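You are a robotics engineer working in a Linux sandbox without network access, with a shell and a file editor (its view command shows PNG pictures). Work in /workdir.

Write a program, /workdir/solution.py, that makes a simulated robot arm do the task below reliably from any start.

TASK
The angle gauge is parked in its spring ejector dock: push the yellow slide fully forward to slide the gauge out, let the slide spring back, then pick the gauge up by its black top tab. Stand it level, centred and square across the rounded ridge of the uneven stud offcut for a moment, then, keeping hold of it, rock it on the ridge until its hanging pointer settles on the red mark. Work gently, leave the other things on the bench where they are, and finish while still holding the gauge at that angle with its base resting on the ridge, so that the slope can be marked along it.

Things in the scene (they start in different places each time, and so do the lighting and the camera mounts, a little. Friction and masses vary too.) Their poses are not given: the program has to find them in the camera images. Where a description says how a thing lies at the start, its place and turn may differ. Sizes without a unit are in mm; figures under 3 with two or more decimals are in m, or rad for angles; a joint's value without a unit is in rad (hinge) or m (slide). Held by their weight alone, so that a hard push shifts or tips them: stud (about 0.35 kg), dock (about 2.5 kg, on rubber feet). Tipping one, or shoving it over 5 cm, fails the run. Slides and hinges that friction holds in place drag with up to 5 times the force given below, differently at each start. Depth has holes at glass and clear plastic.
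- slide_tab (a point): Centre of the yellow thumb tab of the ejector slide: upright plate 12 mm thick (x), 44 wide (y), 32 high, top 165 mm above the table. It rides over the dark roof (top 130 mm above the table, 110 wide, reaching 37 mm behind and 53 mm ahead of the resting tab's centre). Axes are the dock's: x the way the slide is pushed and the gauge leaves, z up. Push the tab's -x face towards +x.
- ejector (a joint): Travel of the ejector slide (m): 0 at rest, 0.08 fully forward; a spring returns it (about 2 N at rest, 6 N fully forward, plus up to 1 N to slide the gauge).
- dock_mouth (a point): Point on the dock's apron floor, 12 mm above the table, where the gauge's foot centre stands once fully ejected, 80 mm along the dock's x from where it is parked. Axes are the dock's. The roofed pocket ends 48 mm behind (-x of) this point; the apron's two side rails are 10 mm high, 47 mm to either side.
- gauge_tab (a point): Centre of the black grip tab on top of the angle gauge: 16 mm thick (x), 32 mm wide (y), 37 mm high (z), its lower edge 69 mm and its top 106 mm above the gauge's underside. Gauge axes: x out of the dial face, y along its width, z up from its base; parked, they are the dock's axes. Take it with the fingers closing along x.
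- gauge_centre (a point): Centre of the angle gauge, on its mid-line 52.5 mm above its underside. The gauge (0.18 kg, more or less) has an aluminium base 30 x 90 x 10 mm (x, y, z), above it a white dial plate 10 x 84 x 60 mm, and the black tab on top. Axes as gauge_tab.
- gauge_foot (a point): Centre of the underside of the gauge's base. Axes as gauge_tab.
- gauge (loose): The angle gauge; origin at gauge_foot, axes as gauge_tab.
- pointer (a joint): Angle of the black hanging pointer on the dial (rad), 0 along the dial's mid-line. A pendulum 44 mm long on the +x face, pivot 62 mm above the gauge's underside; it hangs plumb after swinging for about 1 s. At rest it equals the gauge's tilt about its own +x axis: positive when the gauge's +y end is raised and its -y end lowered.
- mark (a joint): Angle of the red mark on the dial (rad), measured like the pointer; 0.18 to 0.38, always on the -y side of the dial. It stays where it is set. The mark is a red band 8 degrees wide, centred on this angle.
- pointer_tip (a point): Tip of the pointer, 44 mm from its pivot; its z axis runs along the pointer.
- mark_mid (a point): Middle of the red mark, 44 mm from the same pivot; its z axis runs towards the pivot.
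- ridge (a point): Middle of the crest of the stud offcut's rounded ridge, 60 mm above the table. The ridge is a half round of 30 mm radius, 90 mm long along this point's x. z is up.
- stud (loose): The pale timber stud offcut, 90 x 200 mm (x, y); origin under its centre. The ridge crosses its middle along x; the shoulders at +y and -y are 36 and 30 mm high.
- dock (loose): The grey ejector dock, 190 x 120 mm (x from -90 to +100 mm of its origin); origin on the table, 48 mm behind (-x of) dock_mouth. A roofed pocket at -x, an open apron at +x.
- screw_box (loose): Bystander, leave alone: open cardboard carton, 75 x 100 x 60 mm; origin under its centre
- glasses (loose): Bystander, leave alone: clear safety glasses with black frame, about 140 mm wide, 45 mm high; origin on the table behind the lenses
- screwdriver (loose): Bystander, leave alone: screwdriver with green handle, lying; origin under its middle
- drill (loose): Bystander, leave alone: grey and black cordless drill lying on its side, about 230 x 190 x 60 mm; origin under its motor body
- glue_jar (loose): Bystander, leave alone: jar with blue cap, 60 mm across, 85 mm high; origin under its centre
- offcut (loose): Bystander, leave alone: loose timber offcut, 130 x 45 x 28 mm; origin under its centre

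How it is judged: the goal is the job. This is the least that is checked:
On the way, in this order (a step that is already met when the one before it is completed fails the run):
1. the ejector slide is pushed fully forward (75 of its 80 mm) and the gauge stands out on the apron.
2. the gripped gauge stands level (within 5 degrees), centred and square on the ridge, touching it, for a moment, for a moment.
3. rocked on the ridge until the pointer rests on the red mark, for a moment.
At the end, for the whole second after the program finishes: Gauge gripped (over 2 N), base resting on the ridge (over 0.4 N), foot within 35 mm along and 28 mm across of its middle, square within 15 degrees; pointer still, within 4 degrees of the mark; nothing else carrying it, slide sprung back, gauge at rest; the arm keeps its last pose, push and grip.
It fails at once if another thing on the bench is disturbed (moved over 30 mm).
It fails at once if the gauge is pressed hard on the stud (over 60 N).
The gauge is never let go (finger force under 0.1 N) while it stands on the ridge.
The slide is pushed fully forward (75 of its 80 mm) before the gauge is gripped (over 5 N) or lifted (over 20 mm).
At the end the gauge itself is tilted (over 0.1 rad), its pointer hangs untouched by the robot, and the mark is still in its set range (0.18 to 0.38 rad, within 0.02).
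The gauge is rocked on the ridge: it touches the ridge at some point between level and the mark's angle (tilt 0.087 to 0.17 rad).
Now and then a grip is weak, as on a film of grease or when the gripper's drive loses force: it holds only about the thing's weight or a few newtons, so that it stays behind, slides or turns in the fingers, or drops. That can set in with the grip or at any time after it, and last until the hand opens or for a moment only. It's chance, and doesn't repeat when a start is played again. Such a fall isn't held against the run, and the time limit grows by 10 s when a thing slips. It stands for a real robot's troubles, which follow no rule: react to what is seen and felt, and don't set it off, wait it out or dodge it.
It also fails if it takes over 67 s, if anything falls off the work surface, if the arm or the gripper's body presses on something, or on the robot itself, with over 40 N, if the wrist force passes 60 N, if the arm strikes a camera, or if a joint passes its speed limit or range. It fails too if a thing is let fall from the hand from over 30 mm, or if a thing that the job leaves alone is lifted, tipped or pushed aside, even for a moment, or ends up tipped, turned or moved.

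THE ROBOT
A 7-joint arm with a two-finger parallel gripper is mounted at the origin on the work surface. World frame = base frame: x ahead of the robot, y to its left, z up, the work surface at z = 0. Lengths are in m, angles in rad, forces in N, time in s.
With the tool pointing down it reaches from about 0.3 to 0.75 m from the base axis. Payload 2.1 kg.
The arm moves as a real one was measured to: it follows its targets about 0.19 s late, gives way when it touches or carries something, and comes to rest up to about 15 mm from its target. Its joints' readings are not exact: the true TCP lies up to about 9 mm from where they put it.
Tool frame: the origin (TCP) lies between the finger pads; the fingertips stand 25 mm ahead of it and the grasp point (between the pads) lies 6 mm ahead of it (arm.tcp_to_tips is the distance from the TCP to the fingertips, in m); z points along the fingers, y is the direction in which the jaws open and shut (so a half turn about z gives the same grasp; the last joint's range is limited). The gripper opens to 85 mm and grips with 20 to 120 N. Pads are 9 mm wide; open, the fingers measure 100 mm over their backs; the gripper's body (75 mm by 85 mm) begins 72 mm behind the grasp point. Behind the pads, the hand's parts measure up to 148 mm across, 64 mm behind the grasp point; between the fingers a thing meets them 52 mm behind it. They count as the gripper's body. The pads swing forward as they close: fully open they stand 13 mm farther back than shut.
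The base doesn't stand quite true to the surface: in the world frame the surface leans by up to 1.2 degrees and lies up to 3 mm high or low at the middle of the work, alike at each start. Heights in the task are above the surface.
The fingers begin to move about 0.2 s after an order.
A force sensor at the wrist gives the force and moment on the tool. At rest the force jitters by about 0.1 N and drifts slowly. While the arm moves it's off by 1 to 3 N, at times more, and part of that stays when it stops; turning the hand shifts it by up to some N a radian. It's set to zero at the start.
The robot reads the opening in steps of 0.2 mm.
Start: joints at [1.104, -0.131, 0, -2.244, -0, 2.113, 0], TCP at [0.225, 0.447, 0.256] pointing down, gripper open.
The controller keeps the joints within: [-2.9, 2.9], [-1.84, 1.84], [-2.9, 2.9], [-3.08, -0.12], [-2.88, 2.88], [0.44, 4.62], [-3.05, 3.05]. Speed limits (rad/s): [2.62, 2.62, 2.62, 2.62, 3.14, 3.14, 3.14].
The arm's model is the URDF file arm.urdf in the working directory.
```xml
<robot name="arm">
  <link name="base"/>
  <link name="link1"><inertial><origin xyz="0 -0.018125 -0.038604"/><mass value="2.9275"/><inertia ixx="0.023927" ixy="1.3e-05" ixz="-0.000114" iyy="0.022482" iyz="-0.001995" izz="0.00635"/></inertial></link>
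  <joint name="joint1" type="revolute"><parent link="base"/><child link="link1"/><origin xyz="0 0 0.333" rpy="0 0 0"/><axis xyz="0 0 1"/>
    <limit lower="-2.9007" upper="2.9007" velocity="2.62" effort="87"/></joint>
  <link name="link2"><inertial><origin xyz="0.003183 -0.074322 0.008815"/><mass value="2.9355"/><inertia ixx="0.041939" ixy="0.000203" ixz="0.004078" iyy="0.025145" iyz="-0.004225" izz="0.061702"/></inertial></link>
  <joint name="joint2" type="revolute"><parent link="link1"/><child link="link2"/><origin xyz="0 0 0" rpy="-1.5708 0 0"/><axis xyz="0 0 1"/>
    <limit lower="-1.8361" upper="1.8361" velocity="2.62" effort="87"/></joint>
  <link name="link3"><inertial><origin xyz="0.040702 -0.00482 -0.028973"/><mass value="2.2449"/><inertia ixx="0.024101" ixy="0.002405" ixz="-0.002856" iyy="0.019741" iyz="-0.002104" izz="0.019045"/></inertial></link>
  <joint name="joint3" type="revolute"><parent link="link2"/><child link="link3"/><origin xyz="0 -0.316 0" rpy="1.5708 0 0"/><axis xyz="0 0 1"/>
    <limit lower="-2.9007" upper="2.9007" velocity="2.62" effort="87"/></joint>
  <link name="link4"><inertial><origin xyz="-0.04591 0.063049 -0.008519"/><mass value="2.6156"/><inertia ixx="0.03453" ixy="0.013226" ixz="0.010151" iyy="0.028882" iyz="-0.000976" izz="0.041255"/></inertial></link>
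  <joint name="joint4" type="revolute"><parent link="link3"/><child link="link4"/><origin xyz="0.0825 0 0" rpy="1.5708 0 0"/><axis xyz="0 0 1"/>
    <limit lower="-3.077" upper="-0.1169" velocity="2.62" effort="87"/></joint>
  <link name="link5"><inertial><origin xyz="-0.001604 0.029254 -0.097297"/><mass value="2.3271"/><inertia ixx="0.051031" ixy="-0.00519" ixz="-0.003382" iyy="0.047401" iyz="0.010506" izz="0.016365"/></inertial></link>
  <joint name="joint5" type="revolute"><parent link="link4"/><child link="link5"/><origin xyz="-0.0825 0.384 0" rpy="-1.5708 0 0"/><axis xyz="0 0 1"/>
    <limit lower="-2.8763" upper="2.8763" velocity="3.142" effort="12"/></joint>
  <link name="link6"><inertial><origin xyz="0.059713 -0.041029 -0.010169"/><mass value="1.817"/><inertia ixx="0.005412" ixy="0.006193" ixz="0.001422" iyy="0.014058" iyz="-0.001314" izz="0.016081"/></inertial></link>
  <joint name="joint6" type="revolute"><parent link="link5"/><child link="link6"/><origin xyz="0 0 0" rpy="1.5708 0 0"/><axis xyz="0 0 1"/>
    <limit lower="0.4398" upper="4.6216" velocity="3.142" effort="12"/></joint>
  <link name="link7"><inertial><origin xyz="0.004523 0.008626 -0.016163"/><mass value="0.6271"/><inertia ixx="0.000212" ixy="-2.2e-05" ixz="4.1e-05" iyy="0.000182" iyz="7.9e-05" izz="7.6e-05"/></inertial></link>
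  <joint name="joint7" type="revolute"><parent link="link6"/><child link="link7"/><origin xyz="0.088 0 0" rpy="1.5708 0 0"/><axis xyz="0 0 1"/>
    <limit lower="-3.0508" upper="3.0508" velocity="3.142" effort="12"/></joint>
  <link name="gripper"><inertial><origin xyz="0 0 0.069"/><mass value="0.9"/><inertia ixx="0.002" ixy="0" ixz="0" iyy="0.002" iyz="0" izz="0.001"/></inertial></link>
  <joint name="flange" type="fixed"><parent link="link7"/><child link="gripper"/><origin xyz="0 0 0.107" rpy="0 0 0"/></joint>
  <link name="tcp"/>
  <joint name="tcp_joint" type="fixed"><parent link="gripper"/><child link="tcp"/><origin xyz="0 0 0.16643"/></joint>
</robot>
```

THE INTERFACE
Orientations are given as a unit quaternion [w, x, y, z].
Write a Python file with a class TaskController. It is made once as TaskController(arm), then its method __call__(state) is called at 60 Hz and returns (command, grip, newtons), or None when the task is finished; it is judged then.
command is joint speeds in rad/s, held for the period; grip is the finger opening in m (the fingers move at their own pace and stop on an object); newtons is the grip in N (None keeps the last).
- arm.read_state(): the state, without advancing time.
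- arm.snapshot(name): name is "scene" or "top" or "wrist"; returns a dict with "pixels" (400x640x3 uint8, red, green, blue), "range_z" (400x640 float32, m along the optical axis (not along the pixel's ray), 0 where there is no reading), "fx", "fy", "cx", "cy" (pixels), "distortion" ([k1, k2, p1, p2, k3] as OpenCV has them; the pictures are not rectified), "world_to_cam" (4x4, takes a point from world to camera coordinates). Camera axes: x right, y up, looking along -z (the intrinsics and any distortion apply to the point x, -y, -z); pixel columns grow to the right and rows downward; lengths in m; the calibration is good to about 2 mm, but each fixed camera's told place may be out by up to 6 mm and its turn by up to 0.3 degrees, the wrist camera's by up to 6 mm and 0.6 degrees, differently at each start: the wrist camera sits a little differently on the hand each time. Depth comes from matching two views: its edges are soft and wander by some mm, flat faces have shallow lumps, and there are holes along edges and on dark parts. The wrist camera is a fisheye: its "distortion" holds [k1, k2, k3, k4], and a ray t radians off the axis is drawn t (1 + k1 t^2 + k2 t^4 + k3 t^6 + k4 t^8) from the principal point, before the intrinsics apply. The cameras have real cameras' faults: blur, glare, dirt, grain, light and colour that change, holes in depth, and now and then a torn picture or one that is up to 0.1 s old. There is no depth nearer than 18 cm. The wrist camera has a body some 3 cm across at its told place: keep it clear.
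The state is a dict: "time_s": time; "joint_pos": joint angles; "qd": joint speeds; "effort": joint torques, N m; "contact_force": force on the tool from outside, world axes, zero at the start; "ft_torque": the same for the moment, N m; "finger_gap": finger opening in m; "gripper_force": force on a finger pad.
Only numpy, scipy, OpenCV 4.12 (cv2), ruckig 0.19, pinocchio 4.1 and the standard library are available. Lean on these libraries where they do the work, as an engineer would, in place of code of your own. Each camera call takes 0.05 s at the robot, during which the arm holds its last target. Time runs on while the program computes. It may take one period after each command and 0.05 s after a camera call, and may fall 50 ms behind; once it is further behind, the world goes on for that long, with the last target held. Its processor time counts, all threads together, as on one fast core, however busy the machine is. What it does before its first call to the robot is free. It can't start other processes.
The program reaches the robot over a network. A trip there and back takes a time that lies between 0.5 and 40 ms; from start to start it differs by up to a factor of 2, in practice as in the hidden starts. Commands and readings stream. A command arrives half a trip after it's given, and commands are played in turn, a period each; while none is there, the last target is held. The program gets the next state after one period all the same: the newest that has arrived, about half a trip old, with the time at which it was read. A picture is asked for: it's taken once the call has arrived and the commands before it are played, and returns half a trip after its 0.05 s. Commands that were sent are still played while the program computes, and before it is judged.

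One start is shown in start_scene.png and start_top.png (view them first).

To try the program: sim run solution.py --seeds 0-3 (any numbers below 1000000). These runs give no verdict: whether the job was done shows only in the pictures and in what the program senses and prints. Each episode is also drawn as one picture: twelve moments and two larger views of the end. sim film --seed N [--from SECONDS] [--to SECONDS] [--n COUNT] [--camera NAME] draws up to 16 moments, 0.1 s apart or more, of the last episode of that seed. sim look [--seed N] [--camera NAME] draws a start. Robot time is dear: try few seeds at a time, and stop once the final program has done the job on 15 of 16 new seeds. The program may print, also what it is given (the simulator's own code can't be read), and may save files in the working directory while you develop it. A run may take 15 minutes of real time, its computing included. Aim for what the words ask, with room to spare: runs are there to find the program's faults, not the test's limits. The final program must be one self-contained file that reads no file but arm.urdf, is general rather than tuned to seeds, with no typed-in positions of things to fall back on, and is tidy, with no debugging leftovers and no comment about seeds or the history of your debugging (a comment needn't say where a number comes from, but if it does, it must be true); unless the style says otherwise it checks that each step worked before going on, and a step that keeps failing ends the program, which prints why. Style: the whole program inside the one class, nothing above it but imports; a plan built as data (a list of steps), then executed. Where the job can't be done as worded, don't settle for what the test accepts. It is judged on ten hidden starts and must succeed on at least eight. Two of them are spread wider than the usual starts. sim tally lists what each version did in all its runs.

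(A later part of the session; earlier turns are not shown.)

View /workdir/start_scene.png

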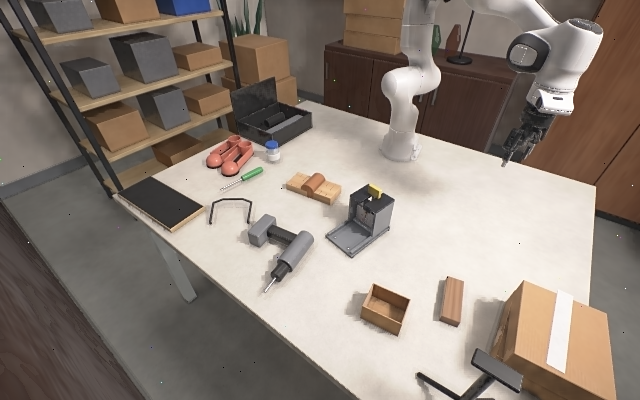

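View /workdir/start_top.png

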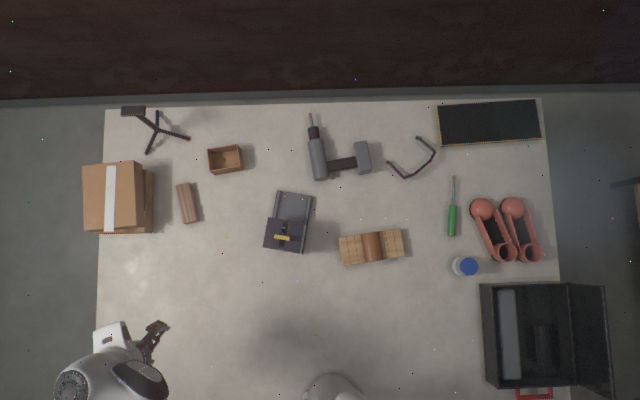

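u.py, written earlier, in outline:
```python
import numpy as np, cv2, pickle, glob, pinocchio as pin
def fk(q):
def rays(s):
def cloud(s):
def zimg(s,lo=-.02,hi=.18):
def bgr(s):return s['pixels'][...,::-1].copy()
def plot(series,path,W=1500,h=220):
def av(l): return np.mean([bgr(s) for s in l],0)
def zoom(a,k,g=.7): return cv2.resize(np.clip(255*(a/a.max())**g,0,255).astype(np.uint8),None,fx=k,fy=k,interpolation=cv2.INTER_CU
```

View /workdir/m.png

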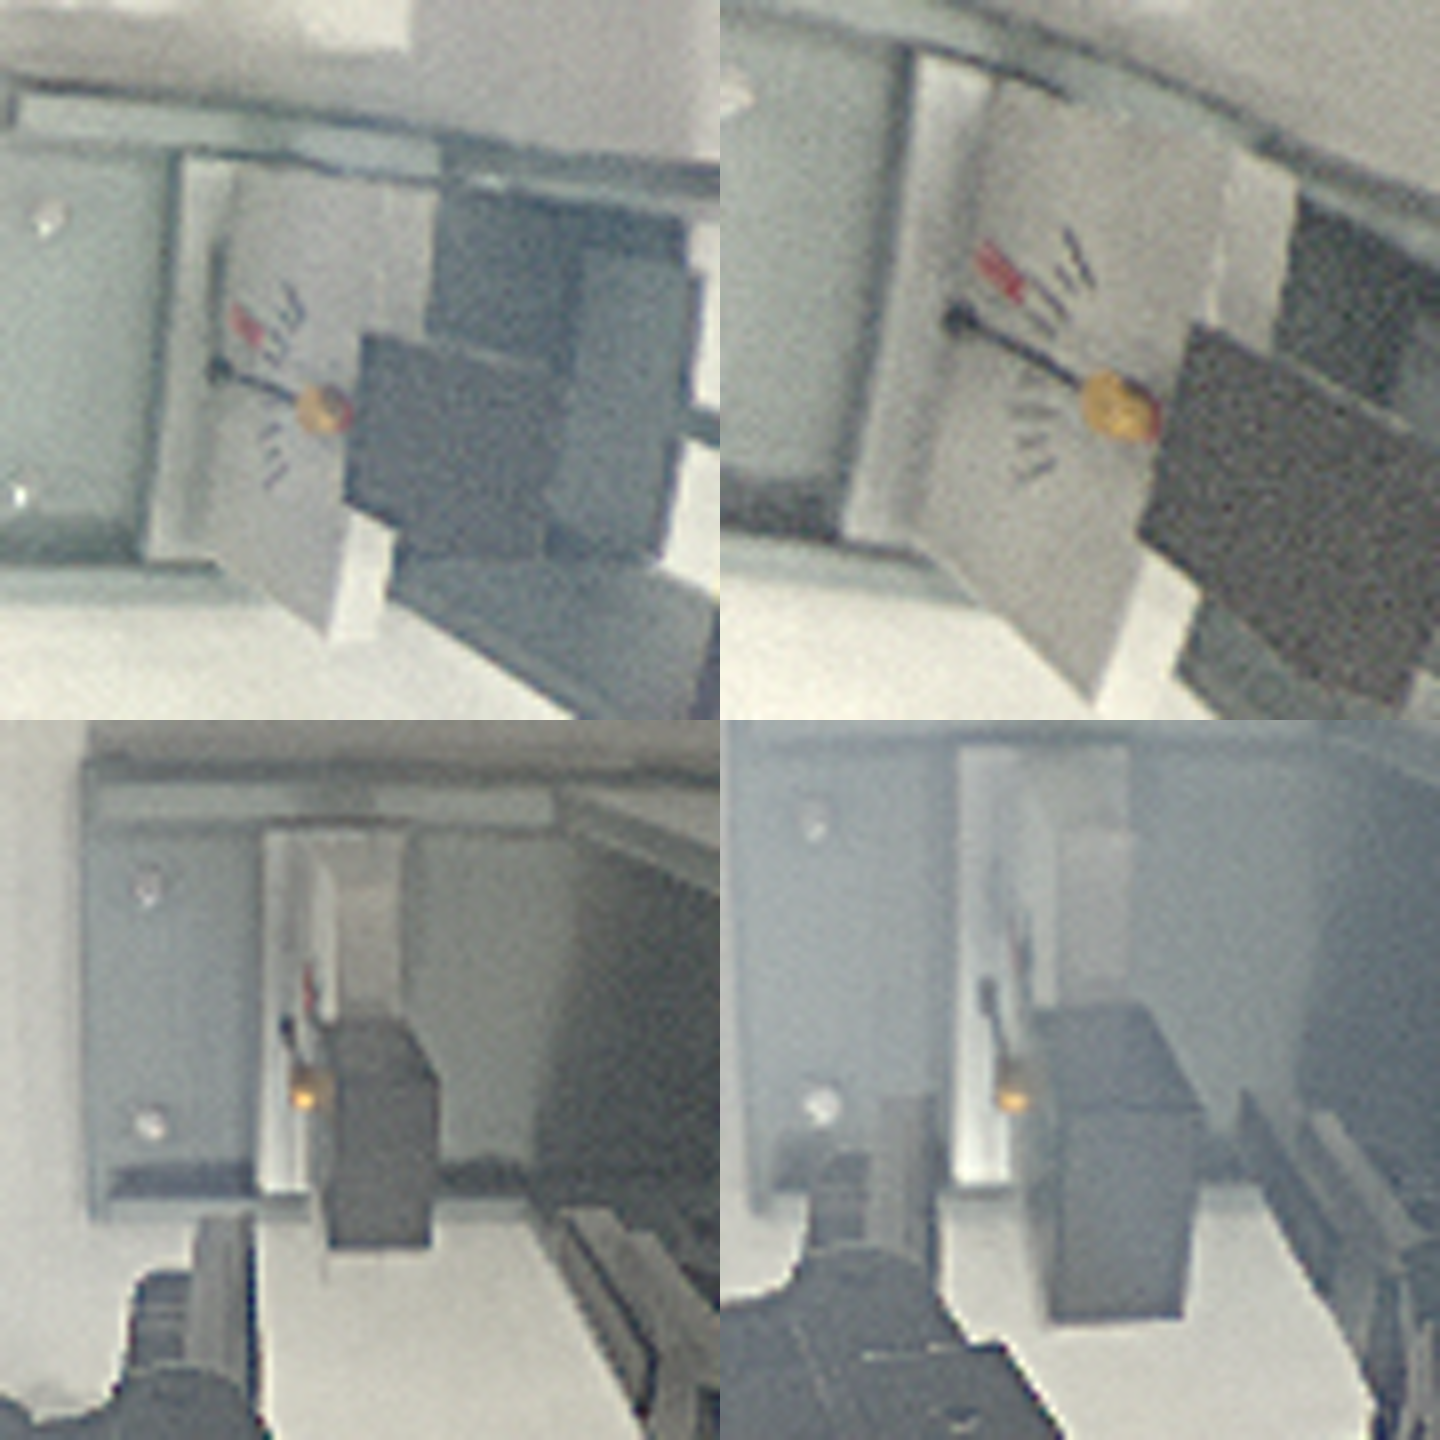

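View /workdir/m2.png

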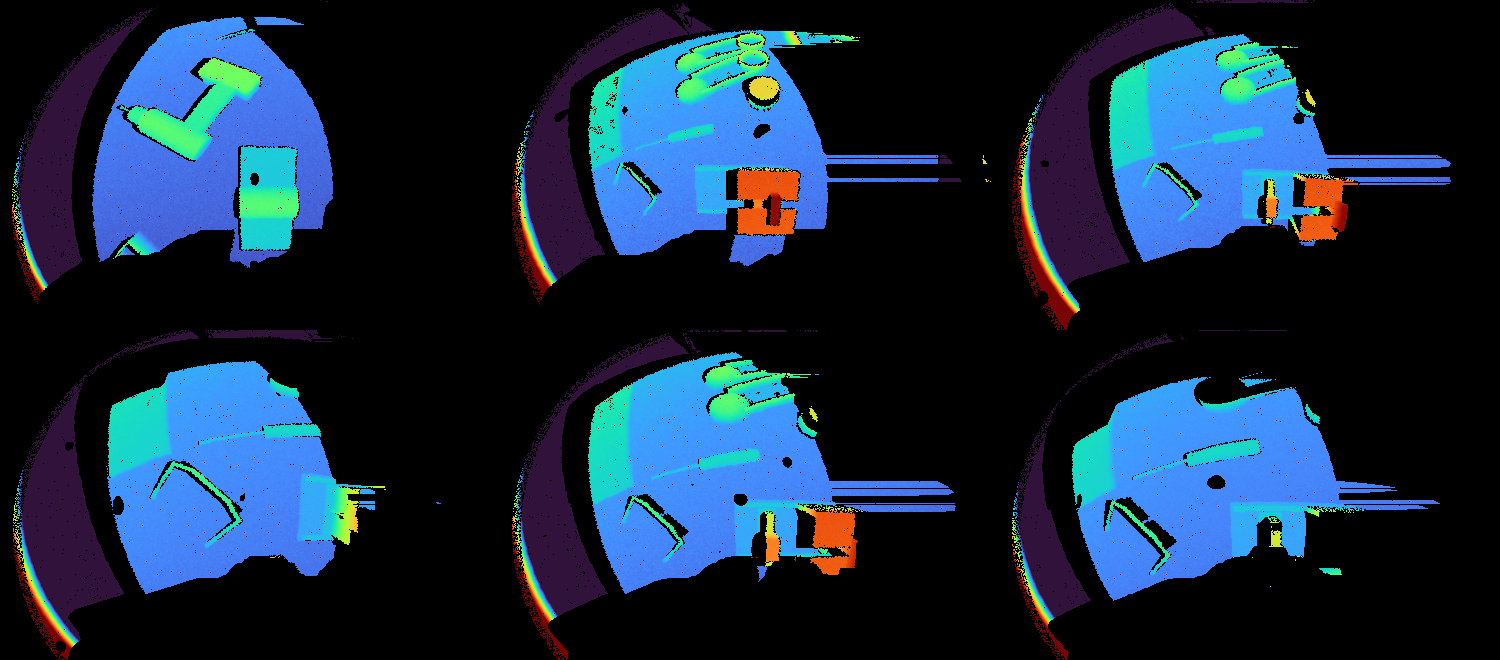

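```bash
cd /workdir; cat > idn.py <<'E'
from u import *
d=pickle.load(open('d/x1.pkl','rb'));L=d['log'];t=np.array([l['time_s'] for l in L])
q=np.array([l['joint_pos'] for l in L]);qc=np.array([l['qc'] for l in L]);qd=np.array([l['qd'] for l in L]);ef=np.array([l['effort'] for l in L])
g=np.array([pin.computeGeneralizedGravity(M,D,x).copy() for x in q])
from scipy.ndimage import gaussian_filter1d as gf
qdd=gf(qd,2,axis=0,order=1)*60
free=(t<13.8)|((t>18.2)&(t<33))
ims=[]
for j in range(7):
    best=None
    for dl in range(0,10):
        e=np.roll(qc[:,j],dl)-q[:,j];m=free&(abs(qd[:,j])>.015)&(t>.9)
        A=np.c_[np.sign(qd[:,j]),qd[:,j],qdd[:,j],np.ones(len(t))][m];c=np.linalg.lstsq(A,e[m],rcond=None)[0];r=(A@c-e[m]).std()
        if best is None or r<best[0]:best=(r,dl,c)
        if dl==2:print('   d2',r,c)
    print(j,best)
# effort vs error
for dl in (1,2,3,4):
  E=np.roll(qc,dl,0)-q
  A=np.c_[E,qd,np.ones(len(t))][60:];c=np.linalg.lstsq(A,(ef-g)[60:],rcond=None)[0];print(dl,(A@c-(ef-g)[60:]).std(0))
  if dl==2:print(c.T.round(1))
m=(t>.5)&(t<13)
plot([(f'j{j} cmd-meas, 0.1*qd',t[m],np.c_[(np.roll(qc,2,0)-q)[m,j]-.17*qd[m,j],np.clip(.1*qd[m,j],-.04,.04)]) for j in range(7)],'m.png')
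E
python idn.py
```

View /workdir/m.png

```text
   d2 0.00623247760722709 [ 0.0163  0.1474  0.01   -0.0014]
0 (np.float64(0.006226362647017671), 3, array([ 0.0164,  0.1312,  0.0077, -0.0013]))
   d2 0.009958798228094659 [ 0.0134  0.2207  0.0266 -0.0083]
1 (np.float64(0.008281784121419803), 9, array([ 0.011 ,  0.1323,  0.0079, -0.0088]))
   d2 0.007779962458063912 [0.0078 0.186  0.0167 0.0064]
2 (np.float64(0.007532880966967622), 9, array([0.0077, 0.0798, 0.0033, 0.0066]))
   d2 0.010664945896688214 [ 0.0118  0.253   0.0199 -0.0002]
3 (np.float64(0.009093068380892827), 9, array([ 0.0094,  0.1536, -0.0001, -0.0011]))
   d2 0.0027965588037937813 [ 0.0168  0.1711  0.0096 -0.0011]
4 (np.float64(0.0024619632573738104), 6, array([ 0.0166,  0.1068,  0.0007, -0.0012]))
   d2 0.006780819990720772 [ 0.0263  0.1656  0.0141 -0.0029]
5 (np.float64(0.00645817478276592), 7, array([ 0.025 ,  0.1023,  0.0031, -0.003 ]))
   d2 0.006442978858317556 [0.015  0.1765 0.0121 0.0019]
6 (np.float64(0.006202515281744156), 9, array([ 0.0155,  0.061 , -0.0008,  0.002 ]))
1 [0.1929 0.3883 0.2253 0.4122 0.1383 0.1232 0.0655]
2 [0.176  0.3482 0.2019 0.3711 0.1066 0.1071 0.0553]
[[118.5   2.9  71.5  -6.9   5.   -2.1  -0.  -18.1   0.4 -10.1   0.7  -1.   -0.6  -0.3   0.7]
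 [-24.9 114.8 -29.5 -59.4  -5.8 -14.5 -16.8   2.8 -16.7   5.5   7.    1.    2.2   3.4  -0.9]
 [ 81.   -4.4 121.7   3.3  -0.1  -0.2  -7.3 -11.1   2.6 -17.9  -2.1  -0.3  -1.9   1.2   0.6]
 [ -3.6 -70.2 -10.5 101.5   7.4  28.4  14.7   0.6   9.4   3.4 -17.   -2.1  -5.9  -3.1   0.5]
 [ -1.4  -2.1   0.3   2.   48.2  -0.8   8.9   0.5   0.8  -0.4  -0.8  -7.8  -0.2  -1.4  -0. ]
 [ -0.3 -30.5  -0.3  38.9  -0.1  45.3  -0.4   0.2   3.1   0.6  -4.3   0.5  -5.3  -0.1   0.1]
 [-13.7  -0.3 -12.7   0.3   8.3   0.7  23.4   2.6   0.2   2.2  -0.2  -1.5  -0.2  -4.2  -0. ]]
3 [0.1639 0.3156 0.1795 0.3321 0.0768 0.092  0.0456]
4 [0.1604 0.2962 0.1621 0.2996 0.0512 0.0786 0.0372]
```

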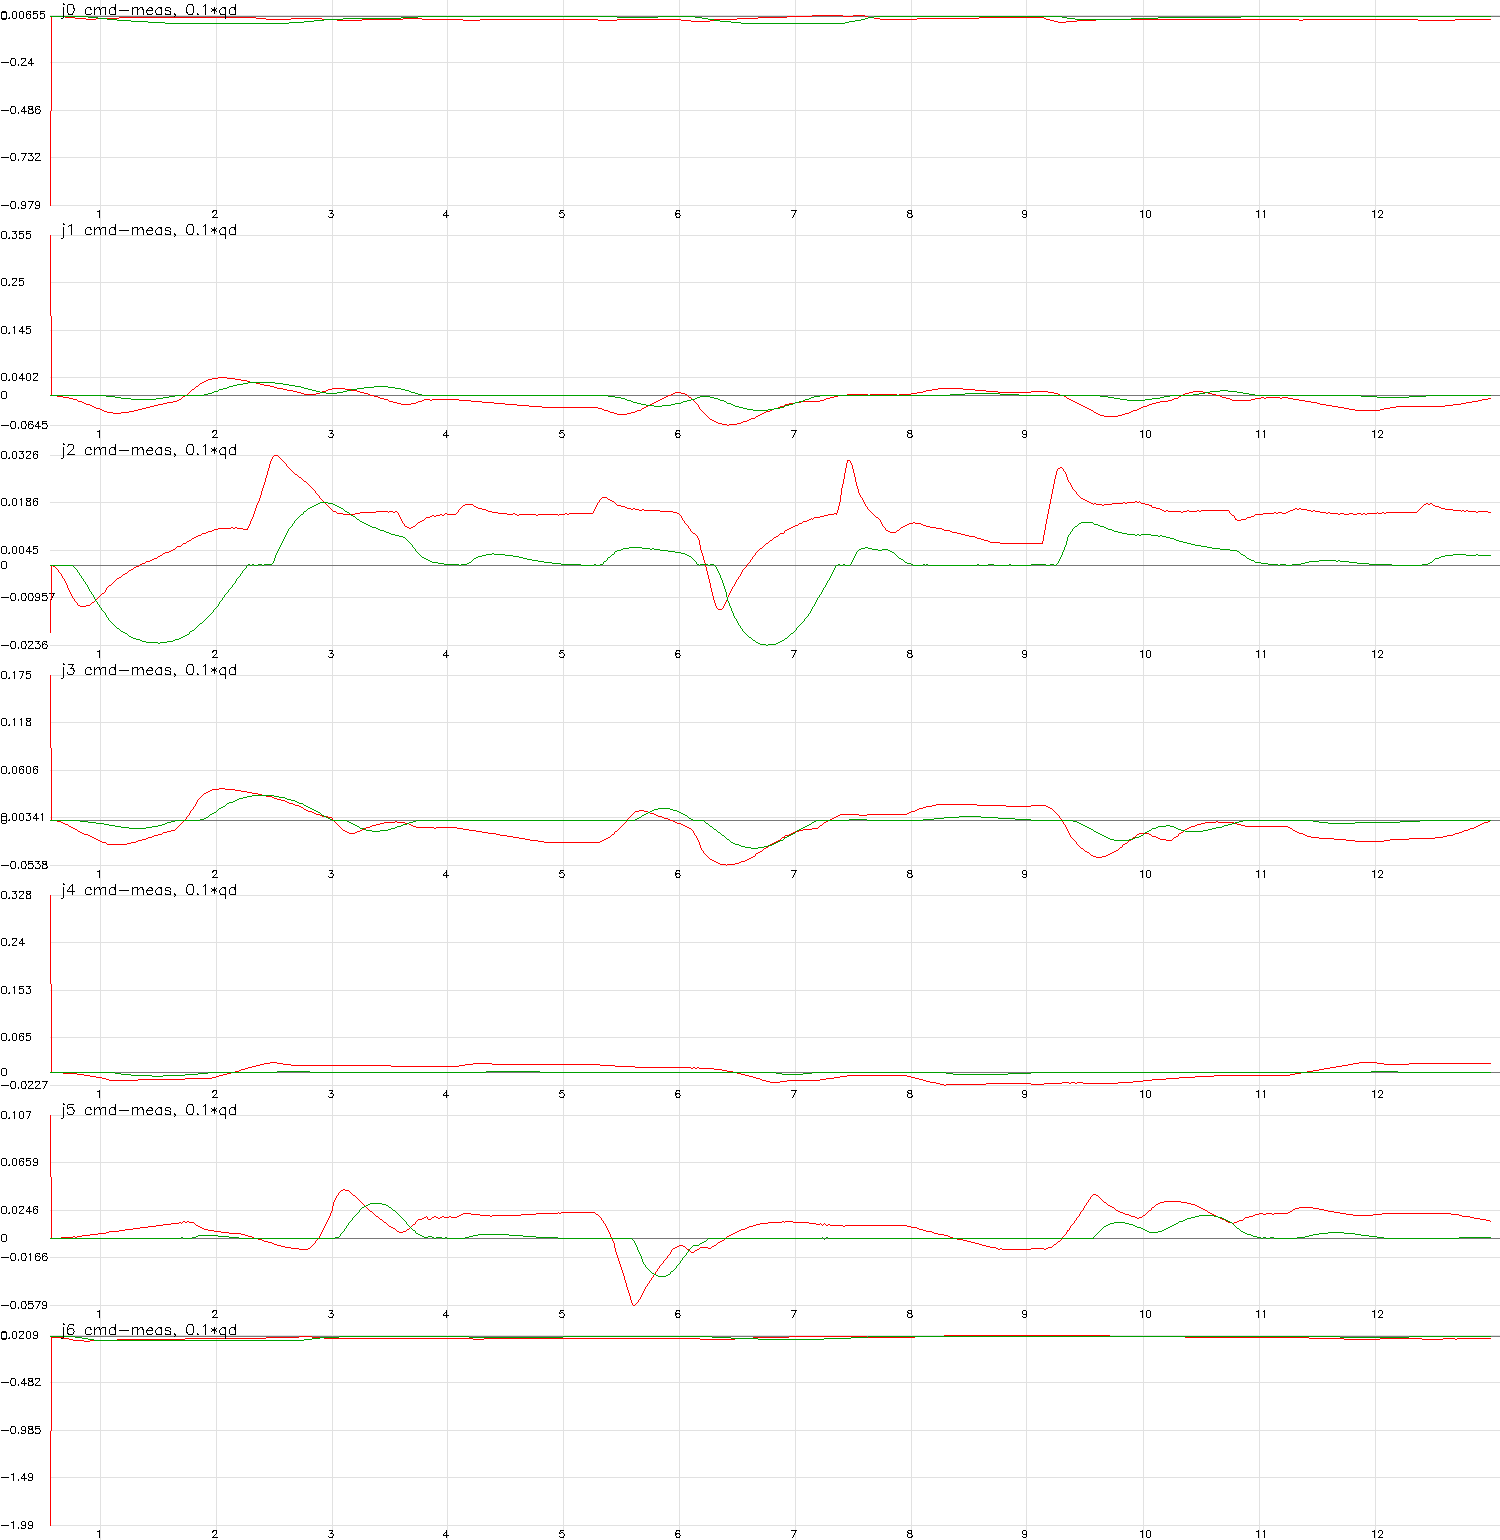

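```bash
cd /workdir; cat > idn.py <<'E'
from u import *
d=pickle.load(open('d/x1.pkl','rb'));L=d['log'];t=np.array([l['time_s'] for l in L])
q=np.array([l['joint_pos'] for l in L]);qc=np.array([l['qc'] for l in L]);qd=np.array([l['qd'] for l in L]);ef=np.array([l['effort'] for l in L])
g=np.array([pin.computeGeneralizedGravity(M,D,x).copy() for x in q])
from scipy.ndimage import gaussian_filter1d as gf
qdd=gf(qd,2,axis=0,order=1)*60
free=((t<13.8)|((t>18.2)&(t<33)))&(t>1)
for fr in('gripper','tcp'):
  J=np.array([pin.computeFrameJacobian(M,D,x,M.getFrameId(fr),pin.LOCAL_WORLD_ALIGNED).copy() for x in q])
  Jp=np.einsum('nij,nik->njk',J[:,:3],J[:,:3]);Jr=np.einsum('nij,nik->njk',J[:,3:],J[:,3:])
  def cols(E):return np.concatenate([E[:,:,None]*np.eye(7),np.einsum('njk,nk->nj',Jp,E)[...,None],np.einsum('njk,nk->nj',Jr,E)[...,None]],2)
  for dl in range(2,9):
    E=np.roll(qc,dl,0)-q
    A=np.concatenate([cols(E),cols(-qd),np.tile(np.eye(7),(len(t),1,1))],2)[free].reshape(-1,25);b=(ef-g)[free].ravel();c=np.linalg.lstsq(A,b,rcond=None)[0];print(fr,dl,(A@c-b).std().round(3),c.round(1))
tau=ef-np.array([pin.rnea(M,D,a,b,c).copy() for a,b,c in zip(q,qd,qdd)])
for j in range(7):
    m=free&(abs(qd[:,j])>.01);A=np.c_[np.sign(qd[:,j]),qd[:,j],qdd[:,j],np.ones(len(t))][m];c=np.linalg.lstsq(A,tau[m,j],rcond=None)[0];print(j,c,(A@c-tau[m,j]).std())
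plot([(f'j{j}',t[60:],np.c_[tau[60:,j],np.clip(10*qd[60:,j],-1,1)]) for j in range(7)],'m.png')
E
python idn.py
```

View /workdir/m.png

```text
gripper 2 0.205 [ 45.   26.9  45.2  16.6  36.2  25.1  11.8 244.5   7.    8.8   5.3   8.1   4.    5.8   3.4   2.   30.5   1.3   0.7  -0.9   0.6   0.4  -0.    0.2  -0. ]
gripper 3 0.168 [ 45.2  27.3  46.9  19.   36.6  25.8  11.7 286.5   8.8   8.    5.6   7.7   4.6   5.3   3.3   1.8  33.1   1.5   0.7  -0.8   0.6   0.4  -0.    0.1  -0. ]
gripper 4 0.133 [ 44.9  27.6  48.1  21.4  36.6  26.2  11.4 333.7  10.6   7.1   5.8   7.1   5.1   4.7   3.1   1.6  35.3   1.7   0.7  -0.7   0.6   0.3  -0.    0.1  -0. ]
gripper 5 0.109 [ 44.1  27.9  48.8  23.5  36.2  26.3  10.9 383.8  12.5   6.2   6.    6.2   5.5   4.1   2.8   1.4  36.4   1.8   0.7  -0.6   0.6   0.3  -0.    0.1  -0. ]
gripper 6 0.112 [ 42.8  28.5  49.   24.7  35.6  26.2  10.4 432.5  14.1   5.1   6.3   5.2   5.5   3.4   2.4   1.1  35.8   1.8   0.7  -0.5   0.6   0.2  -0.    0.1  -0. ]
gripper 7 0.145 [ 41.3  29.6  48.8  24.7  34.9  25.9   9.9 474.1  15.5   4.1   6.6   4.    5.2   2.7   1.9   0.9  33.1   1.7   0.7  -0.4   0.6   0.2  -0.    0.   -0. ]
gripper 8 0.194 [ 39.9  31.3  48.1  23.6  34.3  25.6   9.5 502.8  16.3   3.1   6.9   2.8   4.7   2.1   1.4   0.7  28.    1.6   0.7  -0.3   0.6   0.1  -0.    0.   -0. ]
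tcp 2 0.277 [ 55.4  42.5  43.1  10.6  38.5  31.7  15.5 184.9  -4.8   9.9   7.2   8.3   2.8   6.4   4.9   2.4  23.8  -0.8   0.8  -1.    0.6   0.4  -0.    0.2  -0. ]
tcp 3 0.264 [ 56.1  45.9  45.2  12.2  39.3  33.5  16.3 208.3  -5.1   9.1   7.7   8.1   3.2   5.9   4.9   2.3  24.7  -0.7   0.8  -0.9   0.6   0.4  -0.    0.1  -0. ]
tcp 4 0.258 [ 56.2  49.7  46.9  13.8  39.8  35.1  17.  231.3  -5.5   8.2   8.1   7.7   3.6   5.3   4.9   2.1  24.9  -0.7   0.8  -0.9   0.6   0.4  -0.    0.1  -0. ]
tcp 5 0.263 [ 55.8  53.6  48.   15.1  40.   36.3  17.5 251.5  -5.9   7.2   8.5   7.    3.9   4.7   4.7   1.9  24.   -0.6   0.8  -0.8   0.6   0.4  -0.    0.1  -0. ]
tcp 6 0.279 [ 55.   57.6  48.6  15.9  39.9  37.2  17.8 266.7  -6.2   6.1   8.7   6.2   3.9   4.    4.3   1.7  21.8  -0.6   0.8  -0.7   0.6   0.4  -0.    0.1  -0. ]
tcp 7 0.303 [ 53.9  61.3  48.5  15.8  39.7  37.6  18.1 275.1  -6.5   5.1   8.8   5.1   3.7   3.3   3.8   1.4  18.6  -0.5   0.8  -0.7   0.6   0.3  -0.    0.1  -0. ]
tcp 8 0.333 [ 52.8  64.1  47.9  15.1  39.5  37.6  18.1 276.2  -6.5   4.1   8.5   4.    3.3   2.6   3.1   1.1  14.4  -0.5   0.8  -0.6   0.6   0.3  -0.    0.1  -0. ]
0 [0.8477 0.5627 0.276  0.6633] 0.14734845556386245
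1 [ 1.1053  0.155   0.2219 -1.6079] 0.3297539944017077
2 [0.7563 0.6417 0.1192 0.4437] 0.08979006838579208
3 [0.7669 0.1546 0.1215 0.8018] 0.08307436770827835
4 [ 0.7939  0.0694  0.0303 -0.1186] 0.04663633989242657
5 [ 0.7479 -0.0233  0.0414  0.1368] 0.036761455864490665
6 [0.3103 0.0298 0.0377 0.    ] 0.012012052332210024
```

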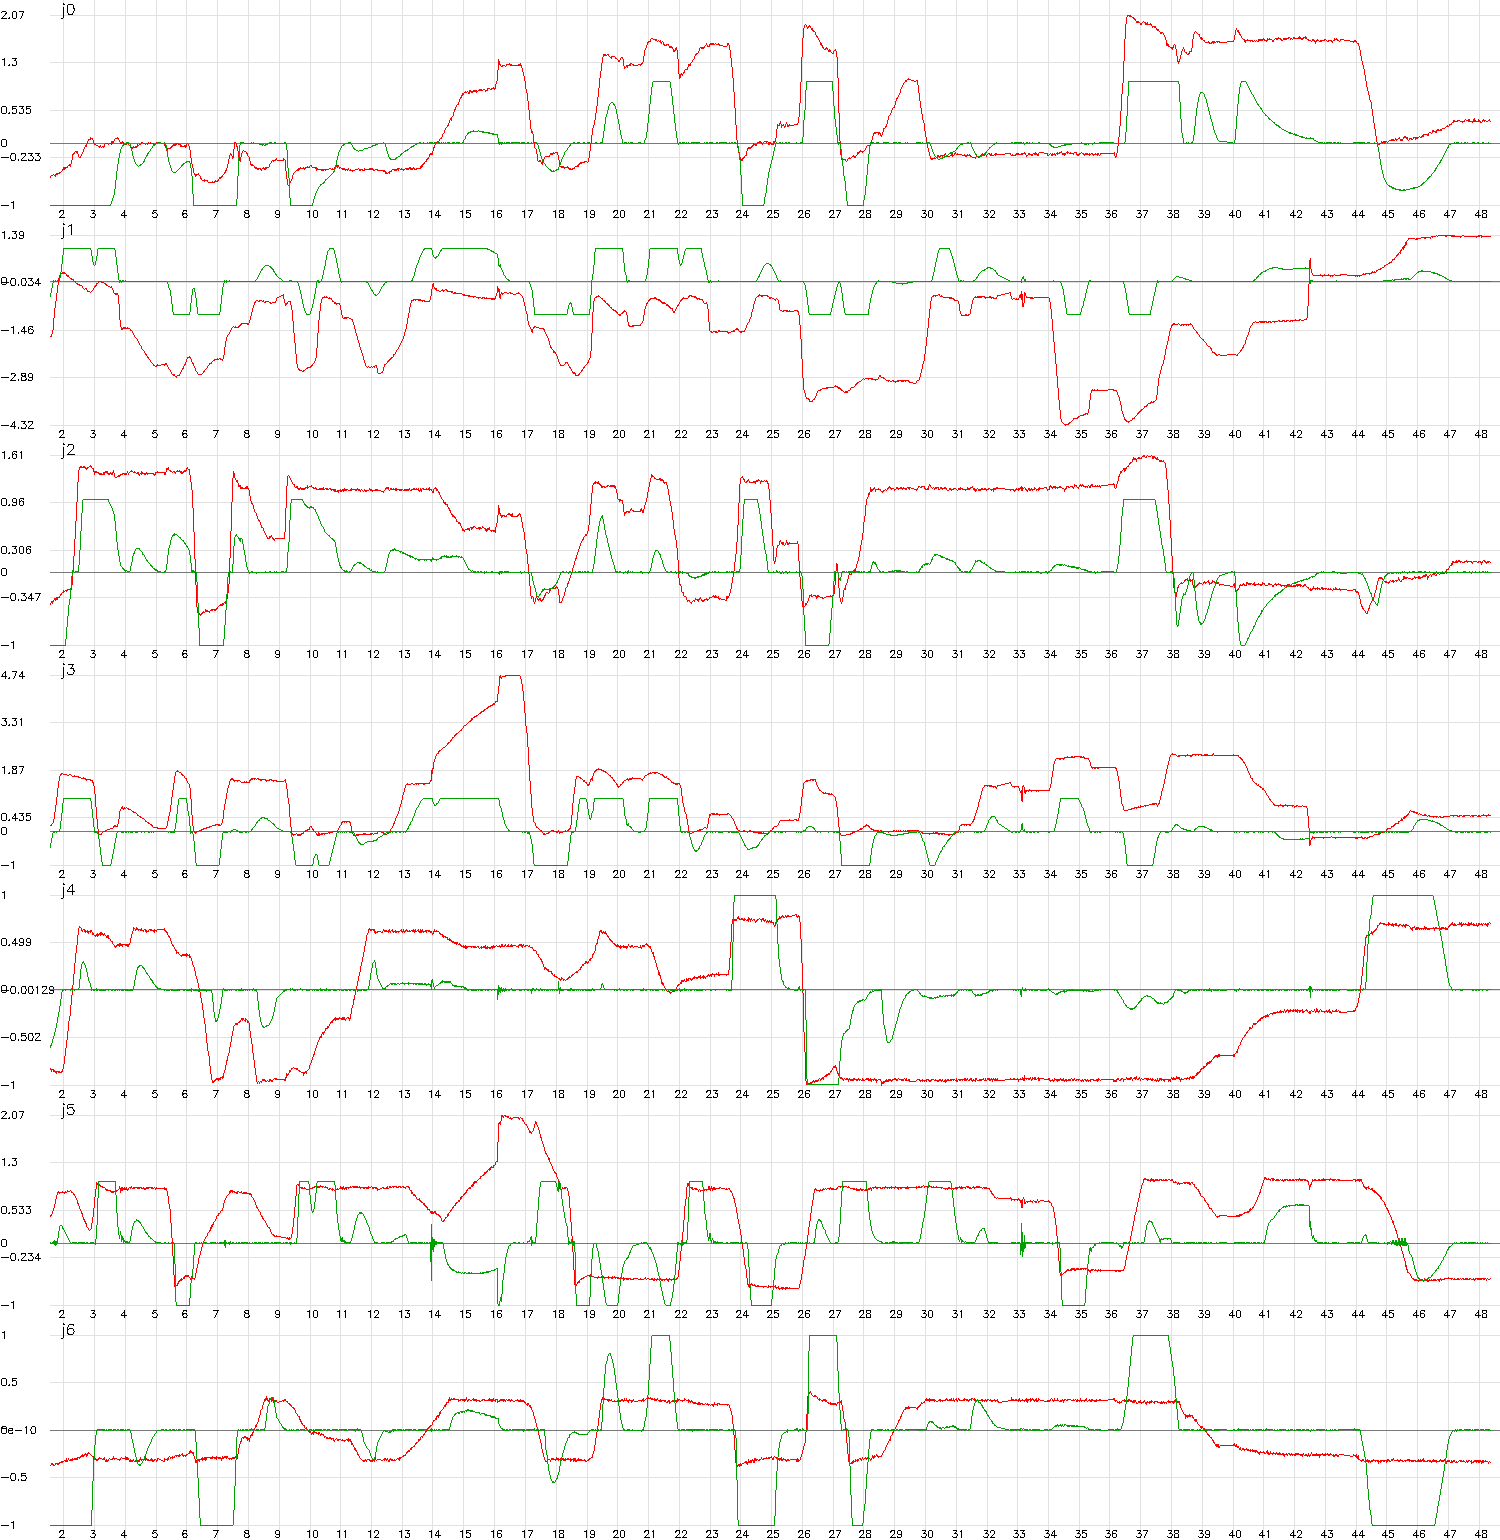

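```bash
cd /workdir; python - <<'E'
s=open('ex1.py').read()
s=s[:s.index('class TaskController')]+'''
FL=M.getFrameId('gripper')
FR=np.array([.85,1.1,.76,.77,.79,.75,.31])
class TaskController:
    def __init__(s,arm):
        s.arm=arm;s.st=arm.read_state();s.q=s.st['joint_pos'].copy();s.qc=s.q.copy();s.b=np.zeros(7);s.grip=.085;s.N=40
        s.log=[];s.pics={};s.hist=[s.q.copy()]*12;s.g=s.run();s.tag='';s.ff=np.zeros(3);s.ki=2.;s.u=np.zeros(7);s.w=0
    def __call__(s,st):
        s.st=st
        try: next(s.g)
        except StopIteration:
            dn=f'd/e_{time.time_ns()}';os.mkdir(dn)
            pickle.dump(dict(log=s.log,o=s.o),open(dn+'/log.pkl','wb'))
            for k,v in s.pics.items():pickle.dump(v,open(dn+'/'+k+'.pkl','wb'))
            print(dn);return None
        q=st['joint_pos'];vr=(s.q-s.hist[-1])*60;s.hist=s.hist[1:]+[s.q.copy()]
        J=pin.computeFrameJacobian(M,D,q,FL,pin.LOCAL_WORLD_ALIGNED).copy();Jt=pin.computeFrameJacobian(M,D,q,F,pin.LOCAL_WORLD_ALIGNED)[:3]
        K=np.diag([40,30,50,25,35,25,10.])+J.T@np.diag([400]*3+[15]*3)@J
        Dm=np.diag([4,6,5,5,3,2,1.])+J.T@np.diag([37]*3+[2]*3)@J
        e=s.hist[-8]-q
        s.u+=.3*(np.clip(vr/.015+e/.003,-1,1)-s.u)
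        s.b+=s.ki/60*(K@np.clip(e,-.01,.01))
        tau=.85*FR*s.u+s.b+Dm@vr+Jt.T@(s.ff+[0,0,s.w])
        v=np.clip((s.q+np.linalg.solve(K,tau)-s.qc)*60,-2,2);s.qc=s.qc+v/60
        s.log.append(dict(st,q=s.q.copy(),qc=s.qc.copy(),tag=s.tag,b=s.b.copy(),ff=s.ff.copy()))
        return v,s.grip,s.N
    def ik(s,T,q):
        for i in range(2):
            C=fk(q);e=np.r_[T[:3,3]-C[:3,3],pin.log3(T[:3,:3]@C[:3,:3].T)]
            J=pin.computeFrameJacobian(M,D,q,F,pin.LOCAL_WORLD_ALIGNED);Ji=J.T@np.linalg.inv(J@J.T+1e-5*np.eye(6))
            n=np.zeros(7);n[2]=-q[2]*min(.02,5*np.linalg.norm(e[:3]))
            q=q+Ji@e+n-Ji@(J@n)
        return q
    def move(s,T,dur,stop=None,lin=False):
        A=fk(s.q);w=pin.log3(T[:3,:3]@A[:3,:3].T);n=int(dur*60)
        for i in range(1,n+1):
            u=i/n
            if not lin:u=u**3*(10-15*u+6*u*u)
            s.q=s.ik(H(pin.exp3(w*u)@A[:3,:3],A[:3,3]+u*(T[:3,3]-A[:3,3])),s.q);yield
            if stop and stop():return
    def wait(s,t):
        for _ in range(int(t*60)):yield
    def settle(s):
        yield from s.wait(.5)
    def snap(s,name,cams=('wrist',),n=3):
        for c in cams:s.pics[name+'_'+c]=[dict(s.arm.snapshot(c),st=s.st) for _ in range(n)]
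    def run(s):
        s.snap('start',('top','wrist'));o=s.o=locate(s.pics['start_top'][0]);c=o['plane'];print(o['dock'],o['stud'])
        def fr(p):
            a=p[2] if np.cos(p[2])>0 else p[2]+np.pi
            return H(pin.exp3(np.array([c[1],-c[0],0]))@Rz(a),[p[0],p[1],c@[p[0],p[1],1]])
        Dk,Sd=fr(o['dock']),fr(o['stud'])
        def at(Fm,p,r=(0,0,0)):return Fm@H(pin.exp3(np.array(r,float))@DOWN,p)
        def refine(w,Dk,model):
            P=cloud(w);ok=w['range_z']>0;L=(P[ok]-Dk[:3,3])@Dk[:3,:3]
            L=L[np.hypot(L[:,0],L[:,1])<.16]
            def f(p):
                d=L[:,:2]-p[:2];C,S=np.cos(p[2]),np.sin(p[2]);return model(d[:,0]*C+d[:,1]*S,-d[:,0]*S+d[:,1]*C,.002)+p[3]-L[:,2]
            p=least_squares(f,np.zeros(4),loss='soft_l1',f_scale=.004,x_scale=[.01,.01,.1,.01]).x;print('wrist',p)
            return Dk@H(Rz(p[2]),[p[0],p[1],p[3]])
        s.tag='stud';yield from s.move(at(Sd,[-.02,.04,.21]),2.5);yield from s.settle();s.snap('stud');Sd=refine(s.pics['stud_wrist'][0],Sd,stud_h)
        s.tag='dock';yield from s.move(at(Dk,[-.07,.04,.24]),1.7);yield from s.settle();s.snap('dock');Dk=refine(s.pics['dock_wrist'][0],Dk,dock_h)
        s.o['Dk']=Dk;s.o['Sd']=Sd
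        s.grip=0;s.tag='pre';yield from s.move(at(Dk,[-.09,0,.21]),.8);yield from s.move(at(Dk,[-.09,0,.17]),.8);yield from s.settle();s.snap('pre',('wrist',),1)
        f0=s.st['contact_force'].copy();s.tag='push';s.ki=0
        def chk():
            s.ff+=.05*(f0-s.st['contact_force']-s.ff)
            return (f0-s.st['contact_force'])@Dk[:3,0]>10.5
        yield from s.move(at(Dk,[.04,0,.17]),3.5,chk,True)
        yield from s.wait(.5);s.snap('pushed',('wrist',),1)
        s.tag='back';yield from s.move(at(Dk,[-.085,0,.17]),1.5,lambda:chk() and False);s.ff*=0;s.ki=2;yield from s.move(at(Dk,[-.085,0,.23]),.7)
        s.tag='view';yield from s.move(at(Dk,[.03,.02,.21]),1);yield from s.wait(.4);s.snap('v0')
        yield from s.move(at(Dk,[.14,.14,.125],[.6,0,0]),2);yield from s.wait(.5);s.snap('v2')
        yield from s.move(at(Dk,[.16,.11,.125],[.35,0,0]),1);yield from s.wait(.5);s.snap('v1');s.grip=.04
        s.tag='over';yield from s.move(at(Dk,[.048,0,.17]),1.5);yield from s.settle();s.snap('over')
        s.tag='down';yield from s.move(at(Dk,[.048,0,.111]),1.2);yield from s.settle();s.snap('down',('wrist','scene'))
        s.tag='close';s.grip=0;s.ki=0;yield from s.wait(.7);s.snap('closed');s.w=1.8
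        s.tag='lift';s.ki=2;yield from s.move(at(Dk,[.055,0,.185]),1.2);yield from s.wait(.4);s.snap('lift',('wrist','scene'))
        s.tag='carry';yield from s.move(at(Sd,[0,0,.185]),2.5);yield from s.settle();s.snap('above',('wrist','scene'))
        f0=s.st['contact_force'].copy();s.tag='touch'
        yield from s.move(at(Sd,[0,0,.135]),4,lambda:(s.st['contact_force']-f0)[2]>1.5,True)
        Pv=Sd@H(np.eye(3),[0,0,.03]);n=Sd[:3,2];T=at(Sd,[0,0,(np.linalg.inv(Sd)@fk(s.st['joint_pos']))[2,3]]);dz=0;P=3.;s.ki=1
        def rock(a0,a1,dur):
            nonlocal dz,P
            N=int(dur*60)
            for i in range(1,N+1):
                u=i/N;a=a0+(a1-a0)*u*u*(3-2*u);R=pin.exp3(np.array([a,0,0]));nn=Sd[:3,:3]@R[:,2]
                dz+=.1*(fk(s.st['joint_pos'])[:3,3]-fk(s.hist[-7])[:3,3])@nn
                P=np.clip(P+2/60*(3.5-(s.st['contact_force']-f0)@nn),-2,8);s.ff=-P*nn
                s.q=s.ik(Pv@H(R,[0,0,0])@H(np.eye(3),[0,.03*a,dz])@np.linalg.inv(Pv)@T,s.q);yield
        yield from rock(0,0,1.5);s.snap('touch',('wrist','scene'));s.tag='rock'
        yield from rock(0,.28,2.5);yield from rock(.28,.28,1.5);s.snap('rock',('wrist','scene'));yield from s.wait(1)
'''
open('ex2.py','w').write(s)
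E
rm d/e_*; sim run ex2.py --seeds 3-5
```

```text
seed 3: ran (41.76 s, 0.53 s of it while the program computed)
  peaks (forces smoothed over 0.04 s; joint_speed as a share of its limit): {'wrist_N': 14.13, 'joint_speed': 0.29}
  printed:
    [ 0.5784 -0.217   0.0652] [0.5987 0.0663 2.9072]
    wrist [ 0.0066  0.0026 -0.0128  0.0068]
    wrist [ 0.0032 -0.0039 -0.0349  0.0072]
    d/e_1799220306112988886
seed 4: ran (41.55 s, 0.43 s of it while the program computed)
  peaks (forces smoothed over 0.04 s; joint_speed as a share of its limit): {'wrist_N': 14.04, 'joint_speed': 0.39}
  printed:
    [ 0.5299  0.1133 -0.2516] [ 0.6513 -0.1085  2.913 ]
    wrist [ 0.013  -0.0035 -0.0032  0.0034]
    wrist [ 0.0097 -0.0006 -0.0172  0.0035]
    d/e_1799220309189105142
seed 5: ran (41.45 s, 0.38 s of it while the program computed)
  peaks (forces smoothed over 0.04 s; joint_speed as a share of its limit): {'wrist_N': 13.13, 'joint_speed': 0.41}
  printed:
    [ 0.5463  0.218  -0.1044] [ 0.5175 -0.2122 -0.1761]
    wrist [ 0.0066 -0.0092 -0.0269  0.0089]
    wrist [ 0.0029 -0.0062 -0.0197  0.0098]
    d/e_1799220306940459346
seed 3 drawn, picture: /workdir/pics/film_6_3.png
seed 4 drawn, picture: /workdir/pics/film_6_4.png
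seed 5 drawn, picture: /workdir/pics/film_6_5.png
3 run
```

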